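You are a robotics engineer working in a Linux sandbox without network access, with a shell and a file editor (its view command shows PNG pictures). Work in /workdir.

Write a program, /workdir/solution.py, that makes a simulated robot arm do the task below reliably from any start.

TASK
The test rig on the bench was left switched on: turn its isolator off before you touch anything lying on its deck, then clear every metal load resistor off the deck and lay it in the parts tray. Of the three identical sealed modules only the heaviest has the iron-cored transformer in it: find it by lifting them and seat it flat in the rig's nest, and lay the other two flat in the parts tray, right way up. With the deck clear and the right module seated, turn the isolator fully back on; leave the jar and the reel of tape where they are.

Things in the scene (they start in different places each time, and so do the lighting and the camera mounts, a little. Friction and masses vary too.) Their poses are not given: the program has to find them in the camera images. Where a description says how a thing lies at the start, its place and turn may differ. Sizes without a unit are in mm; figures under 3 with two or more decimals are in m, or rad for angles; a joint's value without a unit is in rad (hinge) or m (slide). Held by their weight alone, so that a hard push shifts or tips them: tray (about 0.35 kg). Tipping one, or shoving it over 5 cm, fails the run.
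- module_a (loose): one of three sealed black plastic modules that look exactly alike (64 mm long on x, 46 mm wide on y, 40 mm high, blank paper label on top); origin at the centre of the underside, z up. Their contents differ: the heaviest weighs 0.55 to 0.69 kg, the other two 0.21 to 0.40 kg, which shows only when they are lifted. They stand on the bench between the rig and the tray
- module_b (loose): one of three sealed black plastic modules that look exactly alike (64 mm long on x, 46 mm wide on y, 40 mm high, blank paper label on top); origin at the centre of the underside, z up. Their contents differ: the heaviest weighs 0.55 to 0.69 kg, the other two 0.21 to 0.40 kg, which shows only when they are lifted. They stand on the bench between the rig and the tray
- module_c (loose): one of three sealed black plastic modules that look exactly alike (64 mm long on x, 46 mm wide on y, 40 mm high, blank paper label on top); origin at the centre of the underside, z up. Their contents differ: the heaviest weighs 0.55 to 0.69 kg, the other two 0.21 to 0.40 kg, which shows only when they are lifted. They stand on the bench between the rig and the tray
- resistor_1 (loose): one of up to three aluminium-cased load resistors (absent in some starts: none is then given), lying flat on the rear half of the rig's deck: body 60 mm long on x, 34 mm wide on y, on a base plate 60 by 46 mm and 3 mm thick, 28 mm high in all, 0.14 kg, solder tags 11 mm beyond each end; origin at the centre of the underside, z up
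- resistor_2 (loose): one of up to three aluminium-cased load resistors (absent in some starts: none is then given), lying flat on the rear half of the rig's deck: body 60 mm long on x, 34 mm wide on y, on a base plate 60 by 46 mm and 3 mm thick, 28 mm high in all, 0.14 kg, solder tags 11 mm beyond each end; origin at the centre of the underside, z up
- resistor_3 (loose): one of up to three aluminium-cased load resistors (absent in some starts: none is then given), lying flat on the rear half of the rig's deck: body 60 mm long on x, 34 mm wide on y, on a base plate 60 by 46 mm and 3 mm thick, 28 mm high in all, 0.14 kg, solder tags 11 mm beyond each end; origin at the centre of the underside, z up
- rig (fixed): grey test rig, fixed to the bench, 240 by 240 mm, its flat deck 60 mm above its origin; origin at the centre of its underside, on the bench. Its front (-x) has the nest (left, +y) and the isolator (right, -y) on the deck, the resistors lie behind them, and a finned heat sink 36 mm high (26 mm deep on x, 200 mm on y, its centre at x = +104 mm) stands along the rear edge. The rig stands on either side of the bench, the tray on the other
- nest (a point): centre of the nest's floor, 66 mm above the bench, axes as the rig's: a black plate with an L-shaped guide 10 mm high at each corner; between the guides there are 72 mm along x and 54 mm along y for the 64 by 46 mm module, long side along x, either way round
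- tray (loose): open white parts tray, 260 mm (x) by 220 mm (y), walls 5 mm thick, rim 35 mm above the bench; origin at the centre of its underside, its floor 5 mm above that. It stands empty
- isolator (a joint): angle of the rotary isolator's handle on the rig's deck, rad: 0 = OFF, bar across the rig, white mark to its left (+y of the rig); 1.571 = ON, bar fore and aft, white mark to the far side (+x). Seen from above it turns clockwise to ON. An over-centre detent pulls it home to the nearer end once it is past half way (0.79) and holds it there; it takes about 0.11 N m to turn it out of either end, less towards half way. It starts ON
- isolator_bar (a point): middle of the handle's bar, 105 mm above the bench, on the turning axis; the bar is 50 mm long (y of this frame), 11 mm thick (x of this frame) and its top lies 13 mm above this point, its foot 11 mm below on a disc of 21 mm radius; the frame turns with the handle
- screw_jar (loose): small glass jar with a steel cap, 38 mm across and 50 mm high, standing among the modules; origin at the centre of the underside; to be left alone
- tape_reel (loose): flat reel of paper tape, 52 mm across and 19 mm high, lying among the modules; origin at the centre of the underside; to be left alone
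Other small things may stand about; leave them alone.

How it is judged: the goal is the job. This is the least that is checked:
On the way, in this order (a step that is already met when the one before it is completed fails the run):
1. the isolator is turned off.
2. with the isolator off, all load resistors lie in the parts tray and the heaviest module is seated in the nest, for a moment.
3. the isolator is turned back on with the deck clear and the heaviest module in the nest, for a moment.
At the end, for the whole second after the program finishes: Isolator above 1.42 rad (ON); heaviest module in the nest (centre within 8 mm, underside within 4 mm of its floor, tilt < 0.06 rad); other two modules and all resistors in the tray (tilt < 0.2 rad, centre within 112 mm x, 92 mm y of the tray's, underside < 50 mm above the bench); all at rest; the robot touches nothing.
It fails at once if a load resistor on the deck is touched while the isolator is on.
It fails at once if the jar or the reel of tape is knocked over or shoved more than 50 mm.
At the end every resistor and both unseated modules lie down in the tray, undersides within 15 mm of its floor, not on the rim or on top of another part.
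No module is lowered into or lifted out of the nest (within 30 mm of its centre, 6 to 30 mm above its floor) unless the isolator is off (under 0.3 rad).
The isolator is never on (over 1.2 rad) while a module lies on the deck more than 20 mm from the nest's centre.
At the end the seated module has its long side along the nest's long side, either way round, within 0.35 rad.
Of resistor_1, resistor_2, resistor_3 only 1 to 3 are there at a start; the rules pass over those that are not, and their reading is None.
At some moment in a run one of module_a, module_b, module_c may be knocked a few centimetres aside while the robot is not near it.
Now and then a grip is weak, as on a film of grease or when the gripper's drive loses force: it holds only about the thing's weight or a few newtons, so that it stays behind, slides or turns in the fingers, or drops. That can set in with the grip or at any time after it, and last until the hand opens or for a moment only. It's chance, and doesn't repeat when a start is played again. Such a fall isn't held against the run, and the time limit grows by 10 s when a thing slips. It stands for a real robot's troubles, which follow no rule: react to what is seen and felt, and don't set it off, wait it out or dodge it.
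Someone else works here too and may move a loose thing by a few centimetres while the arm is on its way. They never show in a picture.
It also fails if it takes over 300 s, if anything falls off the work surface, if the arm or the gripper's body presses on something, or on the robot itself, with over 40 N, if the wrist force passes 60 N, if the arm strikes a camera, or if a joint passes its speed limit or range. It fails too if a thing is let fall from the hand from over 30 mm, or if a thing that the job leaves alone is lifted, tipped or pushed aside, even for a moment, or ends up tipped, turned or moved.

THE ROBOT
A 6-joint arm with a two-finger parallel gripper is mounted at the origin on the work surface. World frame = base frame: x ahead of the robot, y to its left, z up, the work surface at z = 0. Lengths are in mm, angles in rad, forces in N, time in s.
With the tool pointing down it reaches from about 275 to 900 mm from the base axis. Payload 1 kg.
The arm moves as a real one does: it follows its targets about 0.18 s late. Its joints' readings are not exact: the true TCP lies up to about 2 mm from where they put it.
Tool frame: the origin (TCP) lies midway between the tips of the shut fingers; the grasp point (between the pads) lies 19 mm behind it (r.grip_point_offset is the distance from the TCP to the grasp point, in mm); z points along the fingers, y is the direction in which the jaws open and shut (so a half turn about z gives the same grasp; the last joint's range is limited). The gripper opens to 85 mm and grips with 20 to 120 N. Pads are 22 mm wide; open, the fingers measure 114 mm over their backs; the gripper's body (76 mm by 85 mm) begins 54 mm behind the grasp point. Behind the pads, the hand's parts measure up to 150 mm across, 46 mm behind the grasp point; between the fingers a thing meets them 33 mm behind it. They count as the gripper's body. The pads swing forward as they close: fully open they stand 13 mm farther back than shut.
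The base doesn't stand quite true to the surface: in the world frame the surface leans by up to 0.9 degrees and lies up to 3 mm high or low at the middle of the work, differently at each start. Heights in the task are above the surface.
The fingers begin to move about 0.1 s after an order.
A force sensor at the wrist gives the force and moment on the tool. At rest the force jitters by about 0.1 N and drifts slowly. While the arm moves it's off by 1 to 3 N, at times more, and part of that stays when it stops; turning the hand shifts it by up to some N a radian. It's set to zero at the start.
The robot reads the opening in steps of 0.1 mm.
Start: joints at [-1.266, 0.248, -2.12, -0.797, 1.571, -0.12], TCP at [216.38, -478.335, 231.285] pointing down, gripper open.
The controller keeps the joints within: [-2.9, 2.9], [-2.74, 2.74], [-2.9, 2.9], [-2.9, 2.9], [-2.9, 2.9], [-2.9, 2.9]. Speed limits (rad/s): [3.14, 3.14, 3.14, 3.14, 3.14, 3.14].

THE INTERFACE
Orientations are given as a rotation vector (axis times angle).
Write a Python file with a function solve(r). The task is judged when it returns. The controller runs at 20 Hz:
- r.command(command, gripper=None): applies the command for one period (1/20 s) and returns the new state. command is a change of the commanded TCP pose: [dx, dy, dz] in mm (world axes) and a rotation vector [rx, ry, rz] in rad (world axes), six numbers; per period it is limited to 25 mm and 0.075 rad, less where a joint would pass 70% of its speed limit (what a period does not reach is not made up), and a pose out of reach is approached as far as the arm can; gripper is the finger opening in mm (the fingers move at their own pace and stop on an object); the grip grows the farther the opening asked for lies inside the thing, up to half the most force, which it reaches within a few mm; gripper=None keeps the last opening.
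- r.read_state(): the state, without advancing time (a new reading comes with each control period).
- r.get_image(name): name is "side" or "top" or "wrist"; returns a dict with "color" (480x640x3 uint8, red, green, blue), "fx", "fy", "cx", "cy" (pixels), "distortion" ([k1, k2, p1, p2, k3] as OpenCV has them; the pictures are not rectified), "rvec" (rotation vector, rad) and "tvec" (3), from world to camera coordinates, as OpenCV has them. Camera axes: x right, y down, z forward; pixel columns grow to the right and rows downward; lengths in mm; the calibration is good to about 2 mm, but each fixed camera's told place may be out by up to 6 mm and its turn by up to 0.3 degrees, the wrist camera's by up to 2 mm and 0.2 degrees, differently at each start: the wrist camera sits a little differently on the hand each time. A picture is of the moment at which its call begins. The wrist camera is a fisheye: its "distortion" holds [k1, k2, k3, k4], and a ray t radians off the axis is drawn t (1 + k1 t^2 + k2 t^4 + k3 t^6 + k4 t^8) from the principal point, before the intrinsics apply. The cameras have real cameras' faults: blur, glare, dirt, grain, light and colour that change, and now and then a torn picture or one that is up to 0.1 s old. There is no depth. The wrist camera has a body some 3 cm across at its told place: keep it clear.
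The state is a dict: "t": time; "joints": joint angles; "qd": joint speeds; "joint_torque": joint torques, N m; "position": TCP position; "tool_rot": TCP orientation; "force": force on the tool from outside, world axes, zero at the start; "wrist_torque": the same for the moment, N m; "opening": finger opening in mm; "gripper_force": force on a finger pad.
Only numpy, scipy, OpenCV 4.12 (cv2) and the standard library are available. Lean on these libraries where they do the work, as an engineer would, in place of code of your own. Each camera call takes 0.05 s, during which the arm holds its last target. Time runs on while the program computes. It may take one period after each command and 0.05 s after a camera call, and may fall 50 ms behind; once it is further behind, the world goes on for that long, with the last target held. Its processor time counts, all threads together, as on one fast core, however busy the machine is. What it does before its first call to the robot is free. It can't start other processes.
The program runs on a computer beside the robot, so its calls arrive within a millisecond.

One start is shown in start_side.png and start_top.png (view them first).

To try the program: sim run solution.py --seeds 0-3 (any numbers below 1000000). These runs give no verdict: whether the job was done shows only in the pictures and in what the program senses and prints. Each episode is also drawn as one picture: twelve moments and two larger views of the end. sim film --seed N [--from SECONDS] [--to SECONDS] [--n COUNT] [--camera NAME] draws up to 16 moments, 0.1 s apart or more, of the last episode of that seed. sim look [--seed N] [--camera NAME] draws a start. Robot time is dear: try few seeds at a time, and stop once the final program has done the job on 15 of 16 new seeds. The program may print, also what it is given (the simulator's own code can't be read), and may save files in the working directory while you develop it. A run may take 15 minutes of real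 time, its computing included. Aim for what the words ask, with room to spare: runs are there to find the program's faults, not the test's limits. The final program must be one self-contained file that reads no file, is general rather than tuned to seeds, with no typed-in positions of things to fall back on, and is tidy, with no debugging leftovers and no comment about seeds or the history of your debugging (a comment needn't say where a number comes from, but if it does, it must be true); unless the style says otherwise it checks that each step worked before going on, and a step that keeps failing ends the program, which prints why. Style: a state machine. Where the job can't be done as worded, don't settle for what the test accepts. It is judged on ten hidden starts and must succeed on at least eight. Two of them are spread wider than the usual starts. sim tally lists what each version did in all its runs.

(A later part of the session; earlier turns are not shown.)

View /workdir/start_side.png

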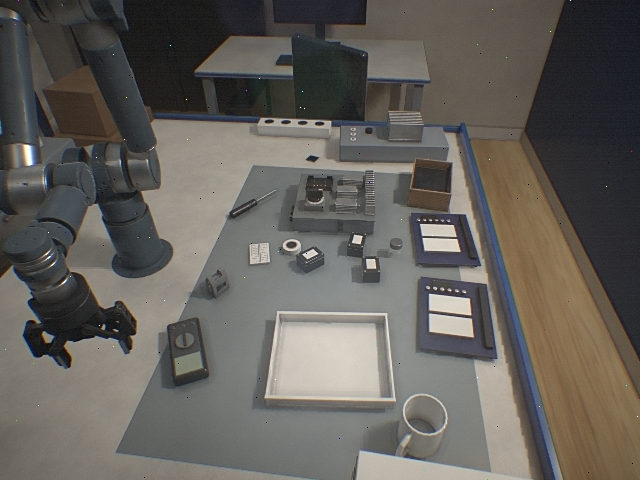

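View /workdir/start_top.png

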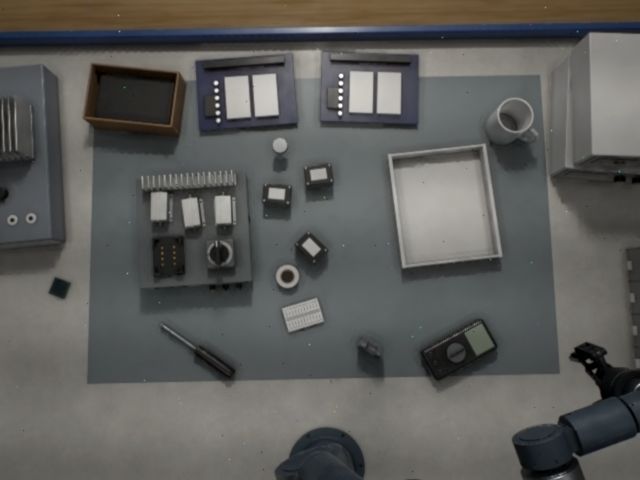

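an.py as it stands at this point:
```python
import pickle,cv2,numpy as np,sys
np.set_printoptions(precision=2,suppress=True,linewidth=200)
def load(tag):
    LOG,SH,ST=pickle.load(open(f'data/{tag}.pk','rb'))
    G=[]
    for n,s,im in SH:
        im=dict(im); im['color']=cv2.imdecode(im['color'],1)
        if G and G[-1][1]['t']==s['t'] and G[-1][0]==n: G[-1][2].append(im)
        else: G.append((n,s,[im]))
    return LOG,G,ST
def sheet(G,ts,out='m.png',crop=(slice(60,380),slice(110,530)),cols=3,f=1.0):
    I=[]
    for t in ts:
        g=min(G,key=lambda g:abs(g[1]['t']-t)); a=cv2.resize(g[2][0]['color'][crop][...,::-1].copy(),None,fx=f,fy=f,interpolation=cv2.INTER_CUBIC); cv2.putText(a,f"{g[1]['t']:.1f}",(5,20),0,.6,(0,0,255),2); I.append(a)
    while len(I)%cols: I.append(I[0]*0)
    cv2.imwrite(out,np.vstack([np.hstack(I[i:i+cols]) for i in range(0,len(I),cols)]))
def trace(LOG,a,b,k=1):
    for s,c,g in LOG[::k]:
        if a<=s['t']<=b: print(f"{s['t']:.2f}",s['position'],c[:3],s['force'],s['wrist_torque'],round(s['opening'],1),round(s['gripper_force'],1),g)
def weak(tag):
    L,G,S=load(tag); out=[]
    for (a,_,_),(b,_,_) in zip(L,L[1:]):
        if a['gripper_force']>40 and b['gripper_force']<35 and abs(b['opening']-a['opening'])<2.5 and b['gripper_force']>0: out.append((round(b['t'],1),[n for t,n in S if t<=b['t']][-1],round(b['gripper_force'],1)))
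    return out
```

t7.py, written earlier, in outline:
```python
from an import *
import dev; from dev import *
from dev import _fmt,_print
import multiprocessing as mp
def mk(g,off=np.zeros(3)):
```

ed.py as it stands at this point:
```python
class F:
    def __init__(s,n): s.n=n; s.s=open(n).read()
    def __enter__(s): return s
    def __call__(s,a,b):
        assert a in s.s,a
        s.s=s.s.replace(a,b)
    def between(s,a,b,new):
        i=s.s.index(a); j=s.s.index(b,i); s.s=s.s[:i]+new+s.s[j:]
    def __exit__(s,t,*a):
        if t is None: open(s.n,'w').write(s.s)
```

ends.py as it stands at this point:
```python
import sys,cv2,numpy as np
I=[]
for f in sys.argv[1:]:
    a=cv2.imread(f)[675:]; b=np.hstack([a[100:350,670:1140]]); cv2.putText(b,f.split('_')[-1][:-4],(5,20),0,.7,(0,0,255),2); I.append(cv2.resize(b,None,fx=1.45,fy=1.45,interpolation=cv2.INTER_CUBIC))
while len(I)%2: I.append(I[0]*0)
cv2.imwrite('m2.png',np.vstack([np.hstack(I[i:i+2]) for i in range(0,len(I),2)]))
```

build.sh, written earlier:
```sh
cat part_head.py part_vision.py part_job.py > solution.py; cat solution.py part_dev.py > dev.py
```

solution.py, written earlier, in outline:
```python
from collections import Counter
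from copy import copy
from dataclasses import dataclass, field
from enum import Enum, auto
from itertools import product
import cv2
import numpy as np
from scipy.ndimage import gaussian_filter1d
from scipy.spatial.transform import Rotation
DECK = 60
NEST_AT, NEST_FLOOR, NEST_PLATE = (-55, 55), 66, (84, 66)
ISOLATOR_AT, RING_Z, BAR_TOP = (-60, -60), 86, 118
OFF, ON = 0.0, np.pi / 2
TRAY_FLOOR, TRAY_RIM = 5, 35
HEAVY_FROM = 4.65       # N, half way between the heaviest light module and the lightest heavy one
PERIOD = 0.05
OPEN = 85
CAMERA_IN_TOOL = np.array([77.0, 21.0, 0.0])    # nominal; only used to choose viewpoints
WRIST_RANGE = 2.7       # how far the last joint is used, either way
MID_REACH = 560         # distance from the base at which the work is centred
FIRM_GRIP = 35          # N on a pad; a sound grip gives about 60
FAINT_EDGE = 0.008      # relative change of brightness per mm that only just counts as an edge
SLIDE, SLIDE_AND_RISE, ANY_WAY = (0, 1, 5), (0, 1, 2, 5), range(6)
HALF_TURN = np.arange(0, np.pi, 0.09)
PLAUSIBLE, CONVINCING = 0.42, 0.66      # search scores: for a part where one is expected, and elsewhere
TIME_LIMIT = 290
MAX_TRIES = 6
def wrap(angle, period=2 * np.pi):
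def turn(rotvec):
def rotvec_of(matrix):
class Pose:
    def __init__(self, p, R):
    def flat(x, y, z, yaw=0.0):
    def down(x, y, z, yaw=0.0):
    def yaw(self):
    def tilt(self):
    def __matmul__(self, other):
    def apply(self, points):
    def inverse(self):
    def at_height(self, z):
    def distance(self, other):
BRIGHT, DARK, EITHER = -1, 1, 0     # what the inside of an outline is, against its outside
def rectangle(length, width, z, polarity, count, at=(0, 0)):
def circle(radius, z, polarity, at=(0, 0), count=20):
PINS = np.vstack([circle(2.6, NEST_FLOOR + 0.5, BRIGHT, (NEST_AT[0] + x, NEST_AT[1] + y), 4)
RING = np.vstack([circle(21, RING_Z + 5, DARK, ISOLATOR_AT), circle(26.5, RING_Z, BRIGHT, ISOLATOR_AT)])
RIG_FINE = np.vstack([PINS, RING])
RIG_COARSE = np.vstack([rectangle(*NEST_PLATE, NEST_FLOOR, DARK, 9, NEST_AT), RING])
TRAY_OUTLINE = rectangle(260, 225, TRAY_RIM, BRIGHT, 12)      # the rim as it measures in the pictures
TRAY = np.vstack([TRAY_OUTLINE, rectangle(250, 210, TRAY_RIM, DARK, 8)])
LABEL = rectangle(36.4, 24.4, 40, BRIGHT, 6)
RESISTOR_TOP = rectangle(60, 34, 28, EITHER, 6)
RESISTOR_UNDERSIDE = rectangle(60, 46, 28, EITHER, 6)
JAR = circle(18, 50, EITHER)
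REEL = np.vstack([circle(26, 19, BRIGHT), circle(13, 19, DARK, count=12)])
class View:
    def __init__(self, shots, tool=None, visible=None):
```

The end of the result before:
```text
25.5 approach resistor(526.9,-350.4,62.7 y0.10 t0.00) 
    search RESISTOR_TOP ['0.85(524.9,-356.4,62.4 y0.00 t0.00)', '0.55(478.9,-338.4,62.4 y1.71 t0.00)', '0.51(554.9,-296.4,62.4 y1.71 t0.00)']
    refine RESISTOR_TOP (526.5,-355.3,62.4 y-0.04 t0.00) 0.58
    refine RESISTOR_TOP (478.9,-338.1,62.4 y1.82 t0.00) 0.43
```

```bash
cd /workdir; grep -m3 -B1 'refine RES' data/3103.txt | cut -c1-170; python3 -c "
from an import *
from solution import *
from t7 import mk
L,G,S=load(3103); W=[g for g in G if g[0]=='wrist']; I=[]
g=min(W,key=lambda g:abs(g[1]['t']-27))
for gg in (W[0],W[1],W[2],(g[0],g[1],g[2][:1]),(g[0],g[1],g[2][1:]),W[3]):
    v=mk(gg,np.zeros(3)); res=.3;U,V=np.meshgrid(np.arange(-65,65,res),np.arange(55,-55,-res))
    a=cv2.cvtColor(np.clip(v.sample(np.dstack([U+527,V-352,U*0+90.5]))[0]*1.3,0,255).astype(np.uint8),8)
    for p,c in ((Pose.flat(526.9,-350.4,62,.1),(0,255,0)),(Pose.flat(526.5,-355.3,62,-.04),(0,0,255))):
        for x,y,_ in p.apply(RESISTOR_TOP[:,:3]): cv2.circle(a,(int((x-527+65)/res),int((55-y-352)/res)),2,c,-1)
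    I.append(a)
cv2.imwrite('m.png',np.vstack([np.hstack(I[:3]),np.hstack(I[3:])]))"
```

View /workdir/m.png

```text
    search RESISTOR_TOP ['0.88(527.2,-348.5,67.0 y0.09 t0.00)', '0.82(531.2,-226.5,67.0 y0.00 t0.00)']
    refine RESISTOR_TOP (526.9,-350.4,62.7 y0.10 t0.00) 0.99
    refine RESISTOR_TOP (532.6,-224.3,61.2 y-0.04 t0.00) 0.95
--
    search RESISTOR_TOP ['0.85(524.9,-356.4,62.4 y0.00 t0.00)', '0.55(478.9,-338.4,62.4 y1.71 t0.00)', '0.51(554.9,-296.4,62.4 y1.71 t0.00)']
    refine RESISTOR_TOP (526.5,-355.3,62.4 y-0.04 t0.00) 0.58
```

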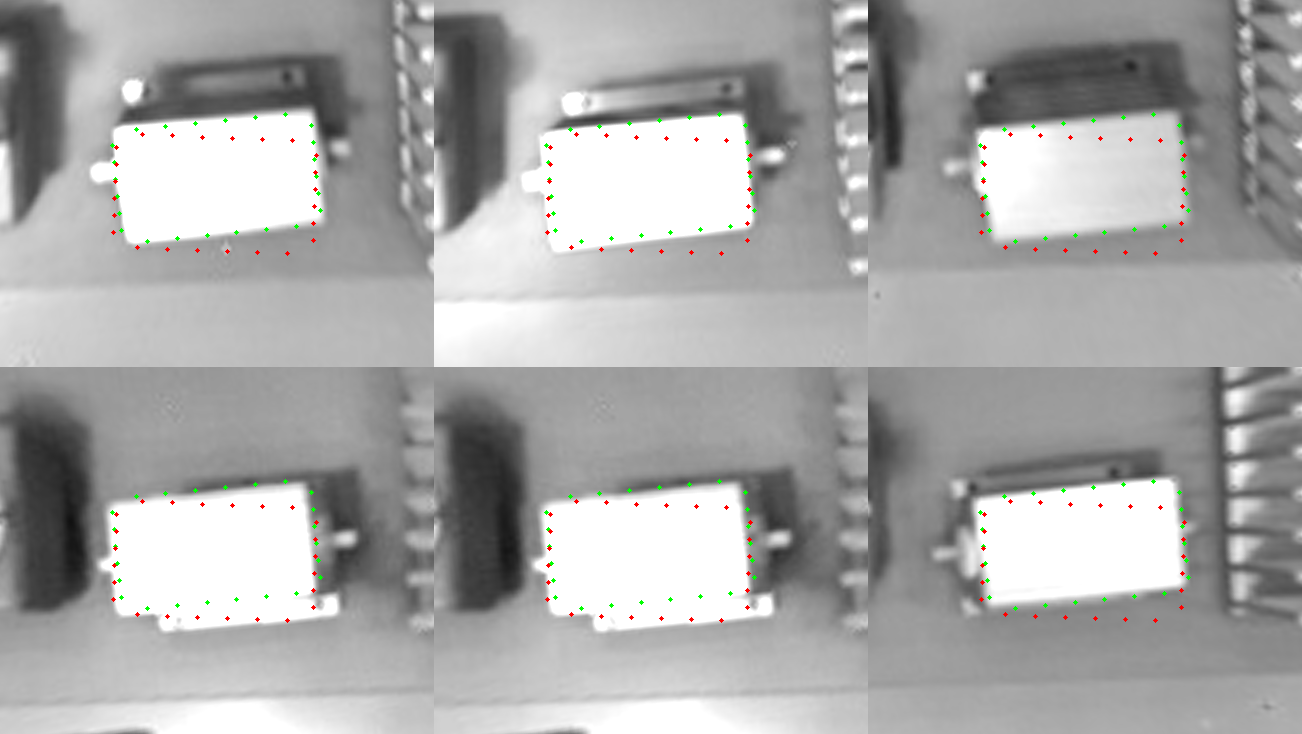

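```bash
cd /workdir; python3 - <<'E'
from ed import F
with F('part_job.py') as r:
    r('''        part.pose, *spare = [pose for _, pose in sorted(candidates, key=lambda item: -item[0])]
        if free is ANY_WAY and self.lies_flat(part.pose):
            part.pose, _ = refine(part.kind.model, views, Pose.flat(*part.pose.p, part.pose.yaw), SLIDE_AND_RISE, 6)
''','''        best, *spare = [pose for _, pose in sorted(candidates, key=lambda item: -item[0])]
        if free is SLIDE and best.distance(part.pose) < 12:     # glare can skew one view: the known pose competes
            fits = [refine(part.kind.model, views, start) for start in (part.pose.at_height(best.p[2]), best)]
            best, _ = max(fits, key=lambda fit: fit[1])
        elif free is ANY_WAY and self.lies_flat(best):
            best, _ = refine(part.kind.model, views, Pose.flat(*best.p, best.yaw), SLIDE_AND_RISE, 6)
        part.pose = best
''')
E
sh build.sh; awk 'length>120' solution.py; python3 -c "
from an import *
from solution import *
from t7 import mk
L,G,S=load(3103); g=min(G,key=lambda g:abs(g[1]['t']-27))
sc=Scene(Pose.flat(495,-290,2,0.),Pose.flat(430,270,-2,0)); sc.plane=np.array([2.4,0,0]); p=Part(RESISTOR,Pose.flat(526.9,-350.4,62.7,.1)); sc.parts=[p]
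print(sc.find(p,[mk(g)],80),p.pose.p,p.pose.yaw)"; md5sum solution.py; time sim run solution.py --seeds 200-203
```

```text
True [ 525.14 -351.37   62.4 ] 0.11220764516668211
dfe1dc5d9cfa09d176ac13711b4a3547  solution.py
seed 200: ran (113.42 s, 4.12 s of it while the program computed)
  peaks (forces smoothed over 0.04 s; joint_speed as a share of its limit): {'wrist_N': 12.87, 'joint_speed': 0.45}
  printed:
    59.4 s: the grip on the module is weak
    66.4 s: the grip on the module is weak
    Done after 112 s. The modules weigh 2.3 N, 6.4 N (seated), 3.7 N.
seed 201: ran (117.04 s, 3.14 s of it while the program computed)
  peaks (forces smoothed over 0.04 s; joint_speed as a share of its limit): {'wrist_N': 10.56, 'joint_speed': 0.47}; upsets: ['module_b knocked at 11.5 s']
  printed:
    55.4 s: the module or a neighbour is not where it was
    Done after 116 s. The modules weigh 3.7 N, 2.3 N, 5.7 N (seated).
seed 202: ran (118.01 s, 4.71 s of it while the program computed)
  peaks (forces smoothed over 0.04 s; joint_speed as a share of its limit): {'wrist_N': 11.26, 'joint_speed': 0.45}; upsets: ['module_a knocked at 36.0 s']
  printed:
    57.0 s: the module or a neighbour is not where it was
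    Done after 117 s. The modules weigh 2.3 N, 3.6 N, 5.7 N (seated).
seed 203: ran (132.11 s, 4.86 s of it while the program computed)
  peaks (forces smoothed over 0.04 s; joint_speed as a share of its limit): {'wrist_N': 10.53, 'joint_speed': 0.49}; upsets: ['tray was moved 23 mm at 2.1 s', 'module_c knocked at 15.7 s']
  printed:
    86.3 s: the module or a neighbour is not where it was
    Done after 131 s. The modules weigh 3.7 N, 2.8 N, 6.6 N (seated).
seed 200 drawn, picture: /workdir/pics/film_29_200.png
seed 201 drawn, picture: /workdir/pics/film_29_201.png
seed 202 drawn, picture: /workdir/pics/film_29_202.png
seed 203 drawn, picture: /workdir/pics/film_29_203.png
4 run

real	6m59.683s
user	0m0.081s
sys	0m0.022s
```

```bash
cd /workdir; sim run solution.py --seeds 204-207; sim run solution.py --seeds 208-211
```

```text
seed 204: ran (134.64 s, 4.89 s of it while the program computed)
  peaks (forces smoothed over 0.04 s; joint_speed as a share of its limit): {'wrist_N': 9.02, 'joint_speed': 0.45}; upsets: ['module_a knocked at 25.5 s']
  printed:
    31.1 s: the grip on the resistor is weak
    54.7 s: the grip on the resistor is weak
    74.4 s: the module or a neighbour is not where it was
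    Done after 133 s. The modules weigh 4.1 N, 3.0 N, 6.4 N (seated).
seed 205: ran (133.22 s, 4.67 s of it while the program computed)
  peaks (forces smoothed over 0.04 s; joint_speed as a share of its limit): {'wrist_N': 11.03, 'joint_speed': 0.45}; upsets: ['tray was moved 21 mm at 1.9 s', 'module_a knocked at 14.4 s']
  printed:
    41.9 s: the resistor or a neighbour is not where it was
    Done after 132 s. The modules weigh 2.9 N, 3.8 N, 5.8 N (seated).
seed 206: ran (118.22 s, 4.17 s of it while the program computed)
  peaks (forces smoothed over 0.04 s; joint_speed as a share of its limit): {'wrist_N': 16.28, 'joint_speed': 0.45}; upsets: ['tray was moved 22 mm at 2.1 s', 'module_b knocked at 64.0 s']
  printed:
    82.0 s: looking for the module
    Done after 117 s. The modules weigh 3.9 N, 2.7 N, 6.4 N (seated).
seed 207: ran (138.62 s, 4.72 s of it while the program computed)
  peaks (forces smoothed over 0.04 s; joint_speed as a share of its limit): {'wrist_N': 10.96, 'joint_speed': 0.46}; upsets: ['tray was moved 16 mm at 1.5 s', 'module_b knocked at 49.1 s']
  printed:
    105.6 s: the grip on the module is weak
    Done after 137 s. The modules weigh 6.8 N (seated), 2.3 N, 3.9 N.
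seed 204 drawn, picture: /workdir/pics/film_33_204.png
seed 205 drawn, picture: /workdir/pics/film_33_205.png
seed 206 drawn, picture: /workdir/pics/film_33_206.png
seed 207 drawn, picture: /workdir/pics/film_33_207.png
4 run
seed 208: ran (117.46 s, 3.71 s of it while the program computed)
  peaks (forces smoothed over 0.04 s; joint_speed as a share of its limit): {'wrist_N': 9.89, 'joint_speed': 0.46}; upsets: ['module_a knocked at 33.4 s']
  printed:
    71.5 s: the module or a neighbour is not where it was
    Done after 116 s. The modules weigh 6.7 N (seated), 2.4 N, 3.3 N.
seed 209: ran (132.49 s, 3.89 s of it while the program computed)
  peaks (forces smoothed over 0.04 s; joint_speed as a share of its limit): {'wrist_N': 10.4, 'joint_speed': 0.45}
  printed:
    Done after 131 s. The modules weigh 3.6 N, 6.4 N (seated), 2.5 N.
seed 210: ran (132.72 s, 4.07 s of it while the program computed)
  peaks (forces smoothed over 0.04 s; joint_speed as a share of its limit): {'wrist_N': 7.07, 'joint_speed': 0.5}; upsets: ['tray was moved 23 mm at 11.2 s', 'module_b knocked at 45.2 s']
  printed:
    70.8 s: the module or a neighbour is not where it was
    Done after 131 s. The modules weigh 2.5 N, 5.9 N (seated), 3.8 N.
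seed 211: ran (134.76 s, 4.81 s of it while the program computed)
  peaks (forces smoothed over 0.04 s; joint_speed as a share of its limit): {'wrist_N': 10.1, 'joint_speed': 0.46}; upsets: ['tray was moved 22 mm at 1.7 s', 'module_c knocked at 30.0 s']
  printed:
    39.1 s: looking for the resistor
    50.4 s: the grip on the resistor is weak
    67.1 s: looking for the resistor
    74.8 s: the module or a neighbour is not where it was
    Done after 133 s. The modules weigh 2.4 N, 6.0 N (seated), 3.4 N.
seed 208 drawn, picture: /workdir/pics/film_37_208.png
seed 209 drawn, picture: /workdir/pics/film_37_209.png
seed 210 drawn, picture: /workdir/pics/film_37_210.png
seed 211 drawn, picture: /workdir/pics/film_37_211.png
4 run
```

```bash
cd /workdir; sim run solution.py --seeds 212-215; md5sum solution.py; python3 ends.py pics/film_*_20[0-7].png; cp m2.png m.png; python3 ends.py pics/film_*_20[89].png pics/film_*_21[0-5].png; sim tally
```

View /workdir/m.png

View /workdir/m2.png

```text
seed 212: ran (131.19 s, 4.24 s of it while the program computed)
  peaks (forces smoothed over 0.04 s; joint_speed as a share of its limit): {'wrist_N': 10.98, 'joint_speed': 0.45}
  printed:
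    77.0 s: the grip on the module is weak
    107.1 s: looking for the module
    Done after 130 s. The modules weigh 2.5 N, 5.8 N (seated), 3.7 N.
seed 213: ran (122.76 s, 4.56 s of it while the program computed)
  peaks (forces smoothed over 0.04 s; joint_speed as a share of its limit): {'wrist_N': 9.59, 'joint_speed': 0.5}
  printed:
    Done after 121 s. The modules weigh 3.8 N, 2.2 N, 6.6 N (seated).
seed 214: ran (162.48 s, 6.83 s of it while the program computed)
  peaks (forces smoothed over 0.04 s; joint_speed as a share of its limit): {'wrist_N': 9.75, 'joint_speed': 0.46}; upsets: ['tray was moved 24 mm at 1.6 s', 'module_c knocked at 23.3 s']
  printed:
    39.2 s: looking for the resistor
    75.8 s: looking for the resistor
    93.1 s: looking for the resistor
    110.5 s: looking for the resistor
    127.4 s: looking for the resistor
    144.2 s: looking for the resistor
    161.1 s: looking for the resistor
    Stopped: looking for the resistor, 6 times.
seed 215: ran (103.12 s, 3.77 s of it while the program computed)
  peaks (forces smoothed over 0.04 s; joint_speed as a share of its limit): {'wrist_N': 9.66, 'joint_speed': 0.48}; upsets: ['tray was moved 25 mm at 1.7 s', 'module_a knocked at 62.9 s']
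  printed:
    71.6 s: the module or a neighbour is not where it was
    Done after 102 s. The modules weigh 6.1 N (seated), 2.7 N, 3.4 N.
seed 212 drawn, picture: /workdir/pics/film_41_212.png
seed 213 drawn, picture: /workdir/pics/film_41_213.png
seed 214 drawn, picture: /workdir/pics/film_41_214.png
seed 215 drawn, picture: /workdir/pics/film_41_215.png
4 run
dfe1dc5d9cfa09d176ac13711b4a3547  solution.py
version 1, probe0.py: 1 runs, on seeds 0; peak wrist force 0 N, highest fall 0 mm, largest shift of a thing to be left alone 0 mm
version 2, probe1.py: 3 runs, on seeds 0-2; peak wrist force 1 N, highest fall 0 mm, largest shift of a thing to be left alone 0 mm
version 3, probe2.py: 1 runs, on seeds 2; peak wrist force 2 N, highest fall 0 mm, largest shift of a thing to be left alone 0 mm
version 4, dev.py: 1 runs, on seeds 2; peak wrist force 22 N, highest fall 0 mm, largest shift of a thing to be left alone 0 mm
version 5, dev.py: 1 runs, on seeds 2; peak wrist force 9 N, highest fall 0 mm, largest shift of a thing to be left alone 0 mm
version 6, dev.py: 3 runs, on seeds 0-1,3; peak wrist force 11 N, highest fall 0 mm, largest shift of a thing to be left alone 0 mm
version 7, dev.py: 4 runs, on seeds 4,8-9,15; peak wrist force 12 N, highest fall 0 mm, largest shift of a thing to be left alone 0 mm
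version 8, inj.py: 3 runs, on seeds 5-7; peak wrist force 17 N, highest fall 74 mm, largest shift of a thing to be left alone 0 mm
version 9, inj.py: 2 runs, on seeds 10,14; peak wrist force 25 N, highest fall 70 mm, largest shift of a thing to be left alone 0 mm
version 10, dev.py: 2 runs, on seeds 0,23; peak wrist force 16 N, highest fall 0 mm, largest shift of a thing to be left alone 0 mm
version 11, dev.py: 4 runs, on seeds 10,23,100-101; peak wrist force 11 N, highest fall 0 mm, largest shift of a thing to be left alone 0 mm
version 12, solution.py as it stands: 16 runs, on seeds 200-215; peak wrist force 16 N, highest fall 1 mm, largest shift of a thing to be left alone 0 mm
```

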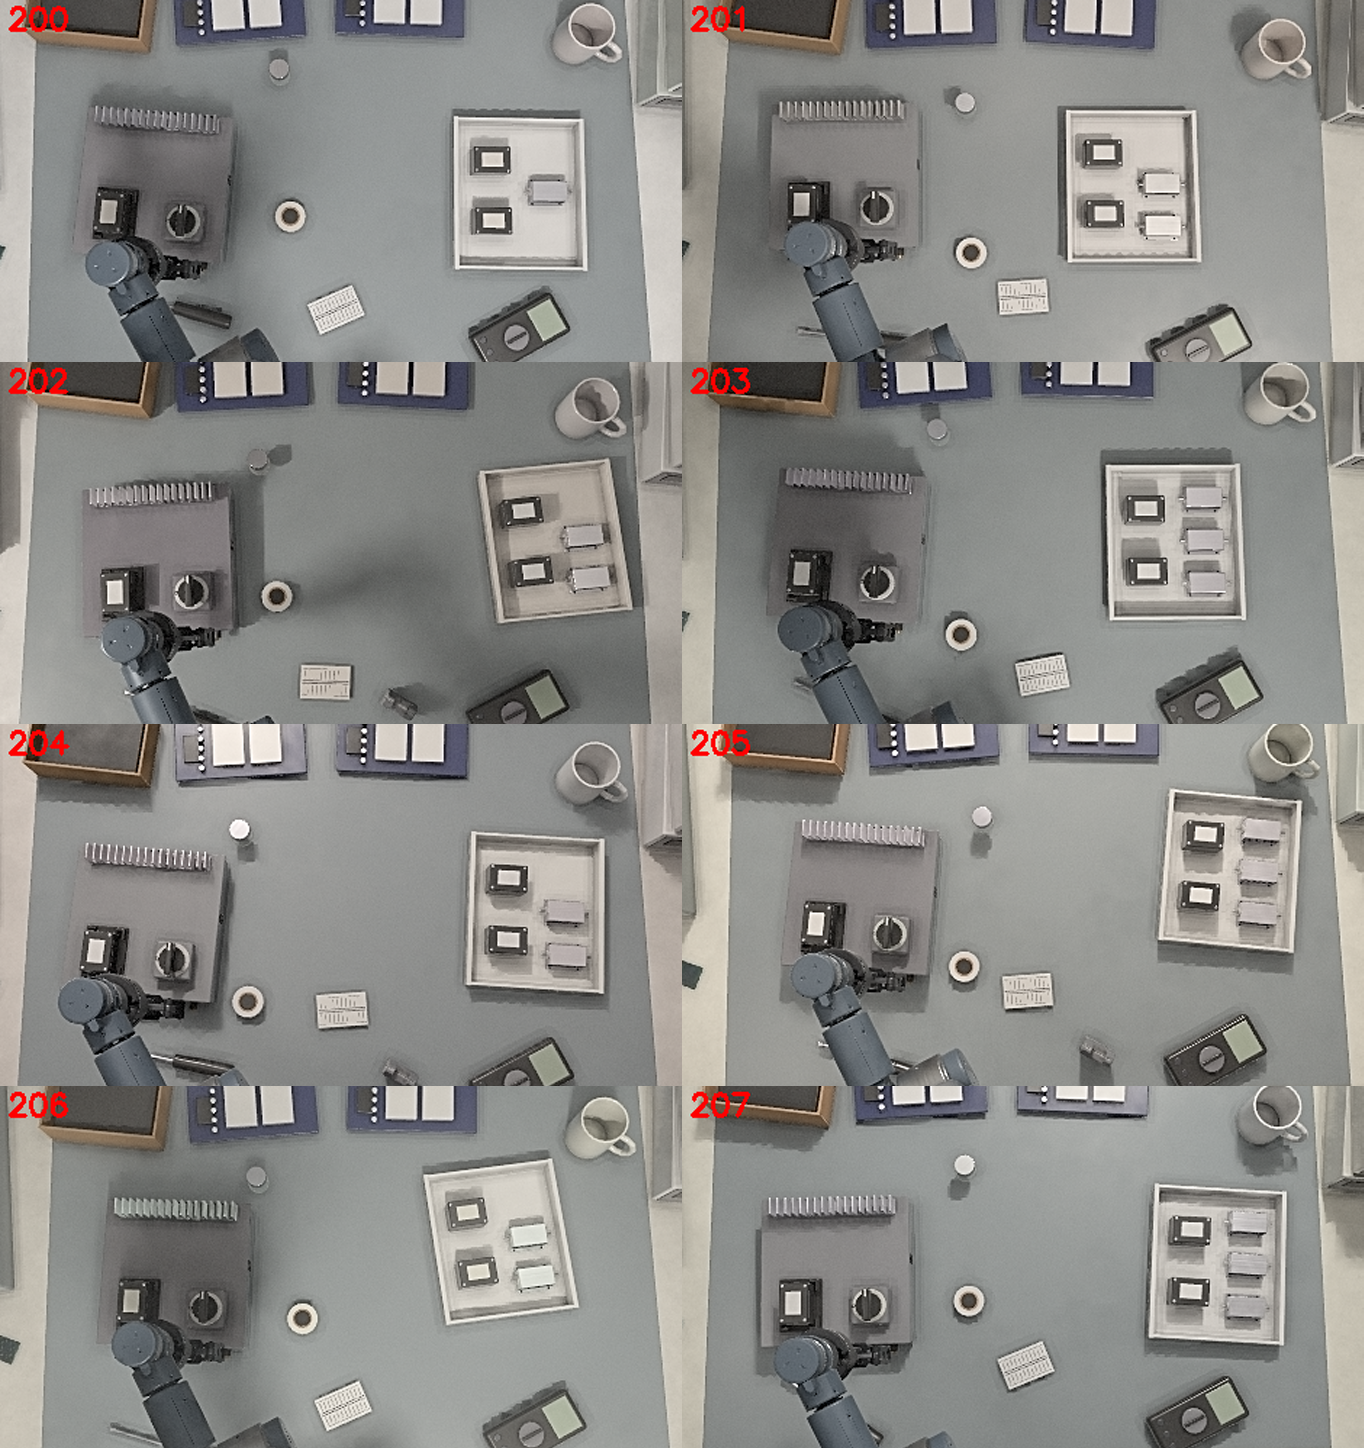

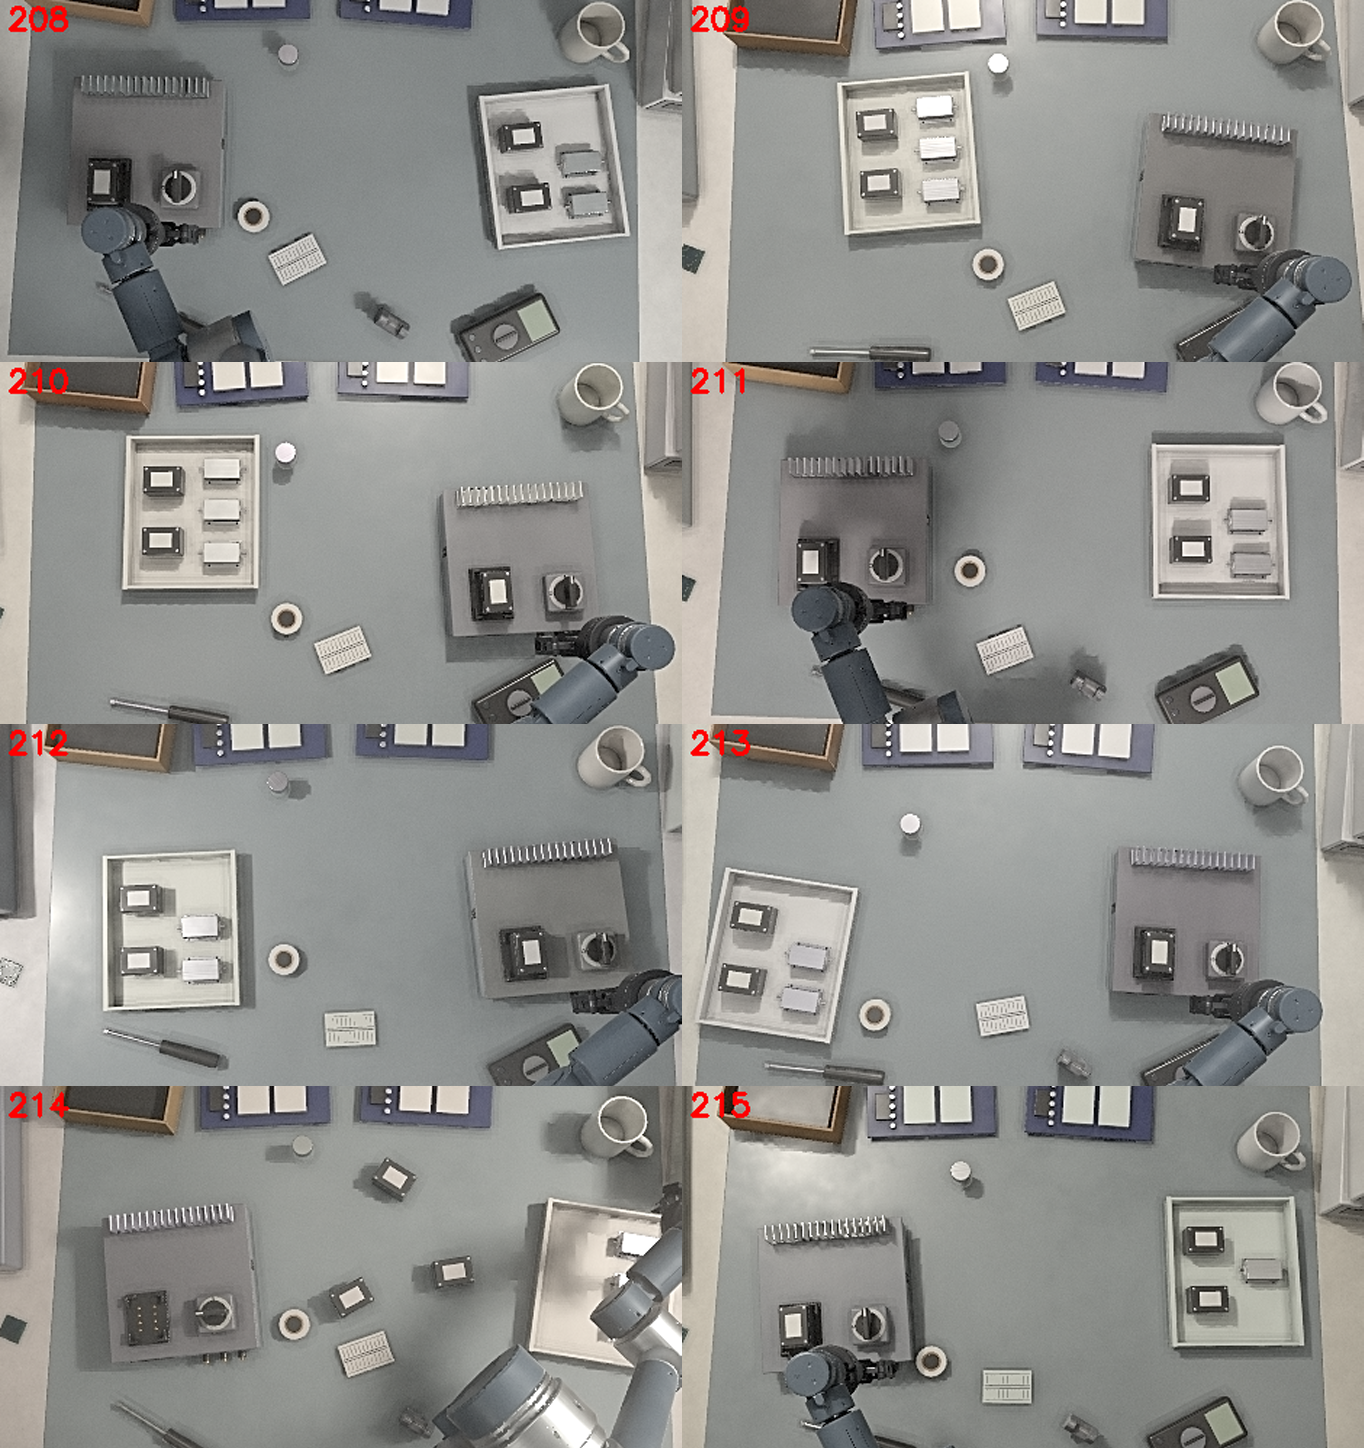

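```bash
cd /workdir && md5sum solution.py && wc -l solution.py && python3 -m py_compile solution.py && grep -nE "^(import|from) " solution.py; grep -niE "seed|debug|open\(|pickle|imwrite|TODO" solution.py; sim tally | tail -60
```

```text
dfe1dc5d9cfa09d176ac13711b4a3547  solution.py
1247 solution.py
7:from collections import Counter
8:from copy import copy
9:from dataclasses import dataclass, field
10:from enum import Enum, auto
11:from itertools import product
13:import cv2
14:import numpy as np
15:from scipy.ndimage import gaussian_filter1d
16:from scipy.spatial.transform import Rotation
version 1, probe0.py: 1 runs, on seeds 0; peak wrist force 0 N, highest fall 0 mm, largest shift of a thing to be left alone 0 mm
version 2, probe1.py: 3 runs, on seeds 0-2; peak wrist force 1 N, highest fall 0 mm, largest shift of a thing to be left alone 0 mm
version 3, probe2.py: 1 runs, on seeds 2; peak wrist force 2 N, highest fall 0 mm, largest shift of a thing to be left alone 0 mm
version 4, dev.py: 1 runs, on seeds 2; peak wrist force 22 N, highest fall 0 mm, largest shift of a thing to be left alone 0 mm
version 5, dev.py: 1 runs, on seeds 2; peak wrist force 9 N, highest fall 0 mm, largest shift of a thing to be left alone 0 mm
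version 6, dev.py: 3 runs, on seeds 0-1,3; peak wrist force 11 N, highest fall 0 mm, largest shift of a thing to be left alone 0 mm
version 7, dev.py: 4 runs, on seeds 4,8-9,15; peak wrist force 12 N, highest fall 0 mm, largest shift of a thing to be left alone 0 mm
version 8, inj.py: 3 runs, on seeds 5-7; peak wrist force 17 N, highest fall 74 mm, largest shift of a thing to be left alone 0 mm
version 9, inj.py: 2 runs, on seeds 10,14; peak wrist force 25 N, highest fall 70 mm, largest shift of a thing to be left alone 0 mm
version 10, dev.py: 2 runs, on seeds 0,23; peak wrist force 16 N, highest fall 0 mm, largest shift of a thing to be left alone 0 mm
version 11, dev.py: 4 runs, on seeds 10,23,100-101; peak wrist force 11 N, highest fall 0 mm, largest shift of a thing to be left alone 0 mm
version 12, solution.py as it stands: 16 runs, on seeds 200-215; peak wrist force 16 N, highest fall 1 mm, largest shift of a thing to be left alone 0 mm
```

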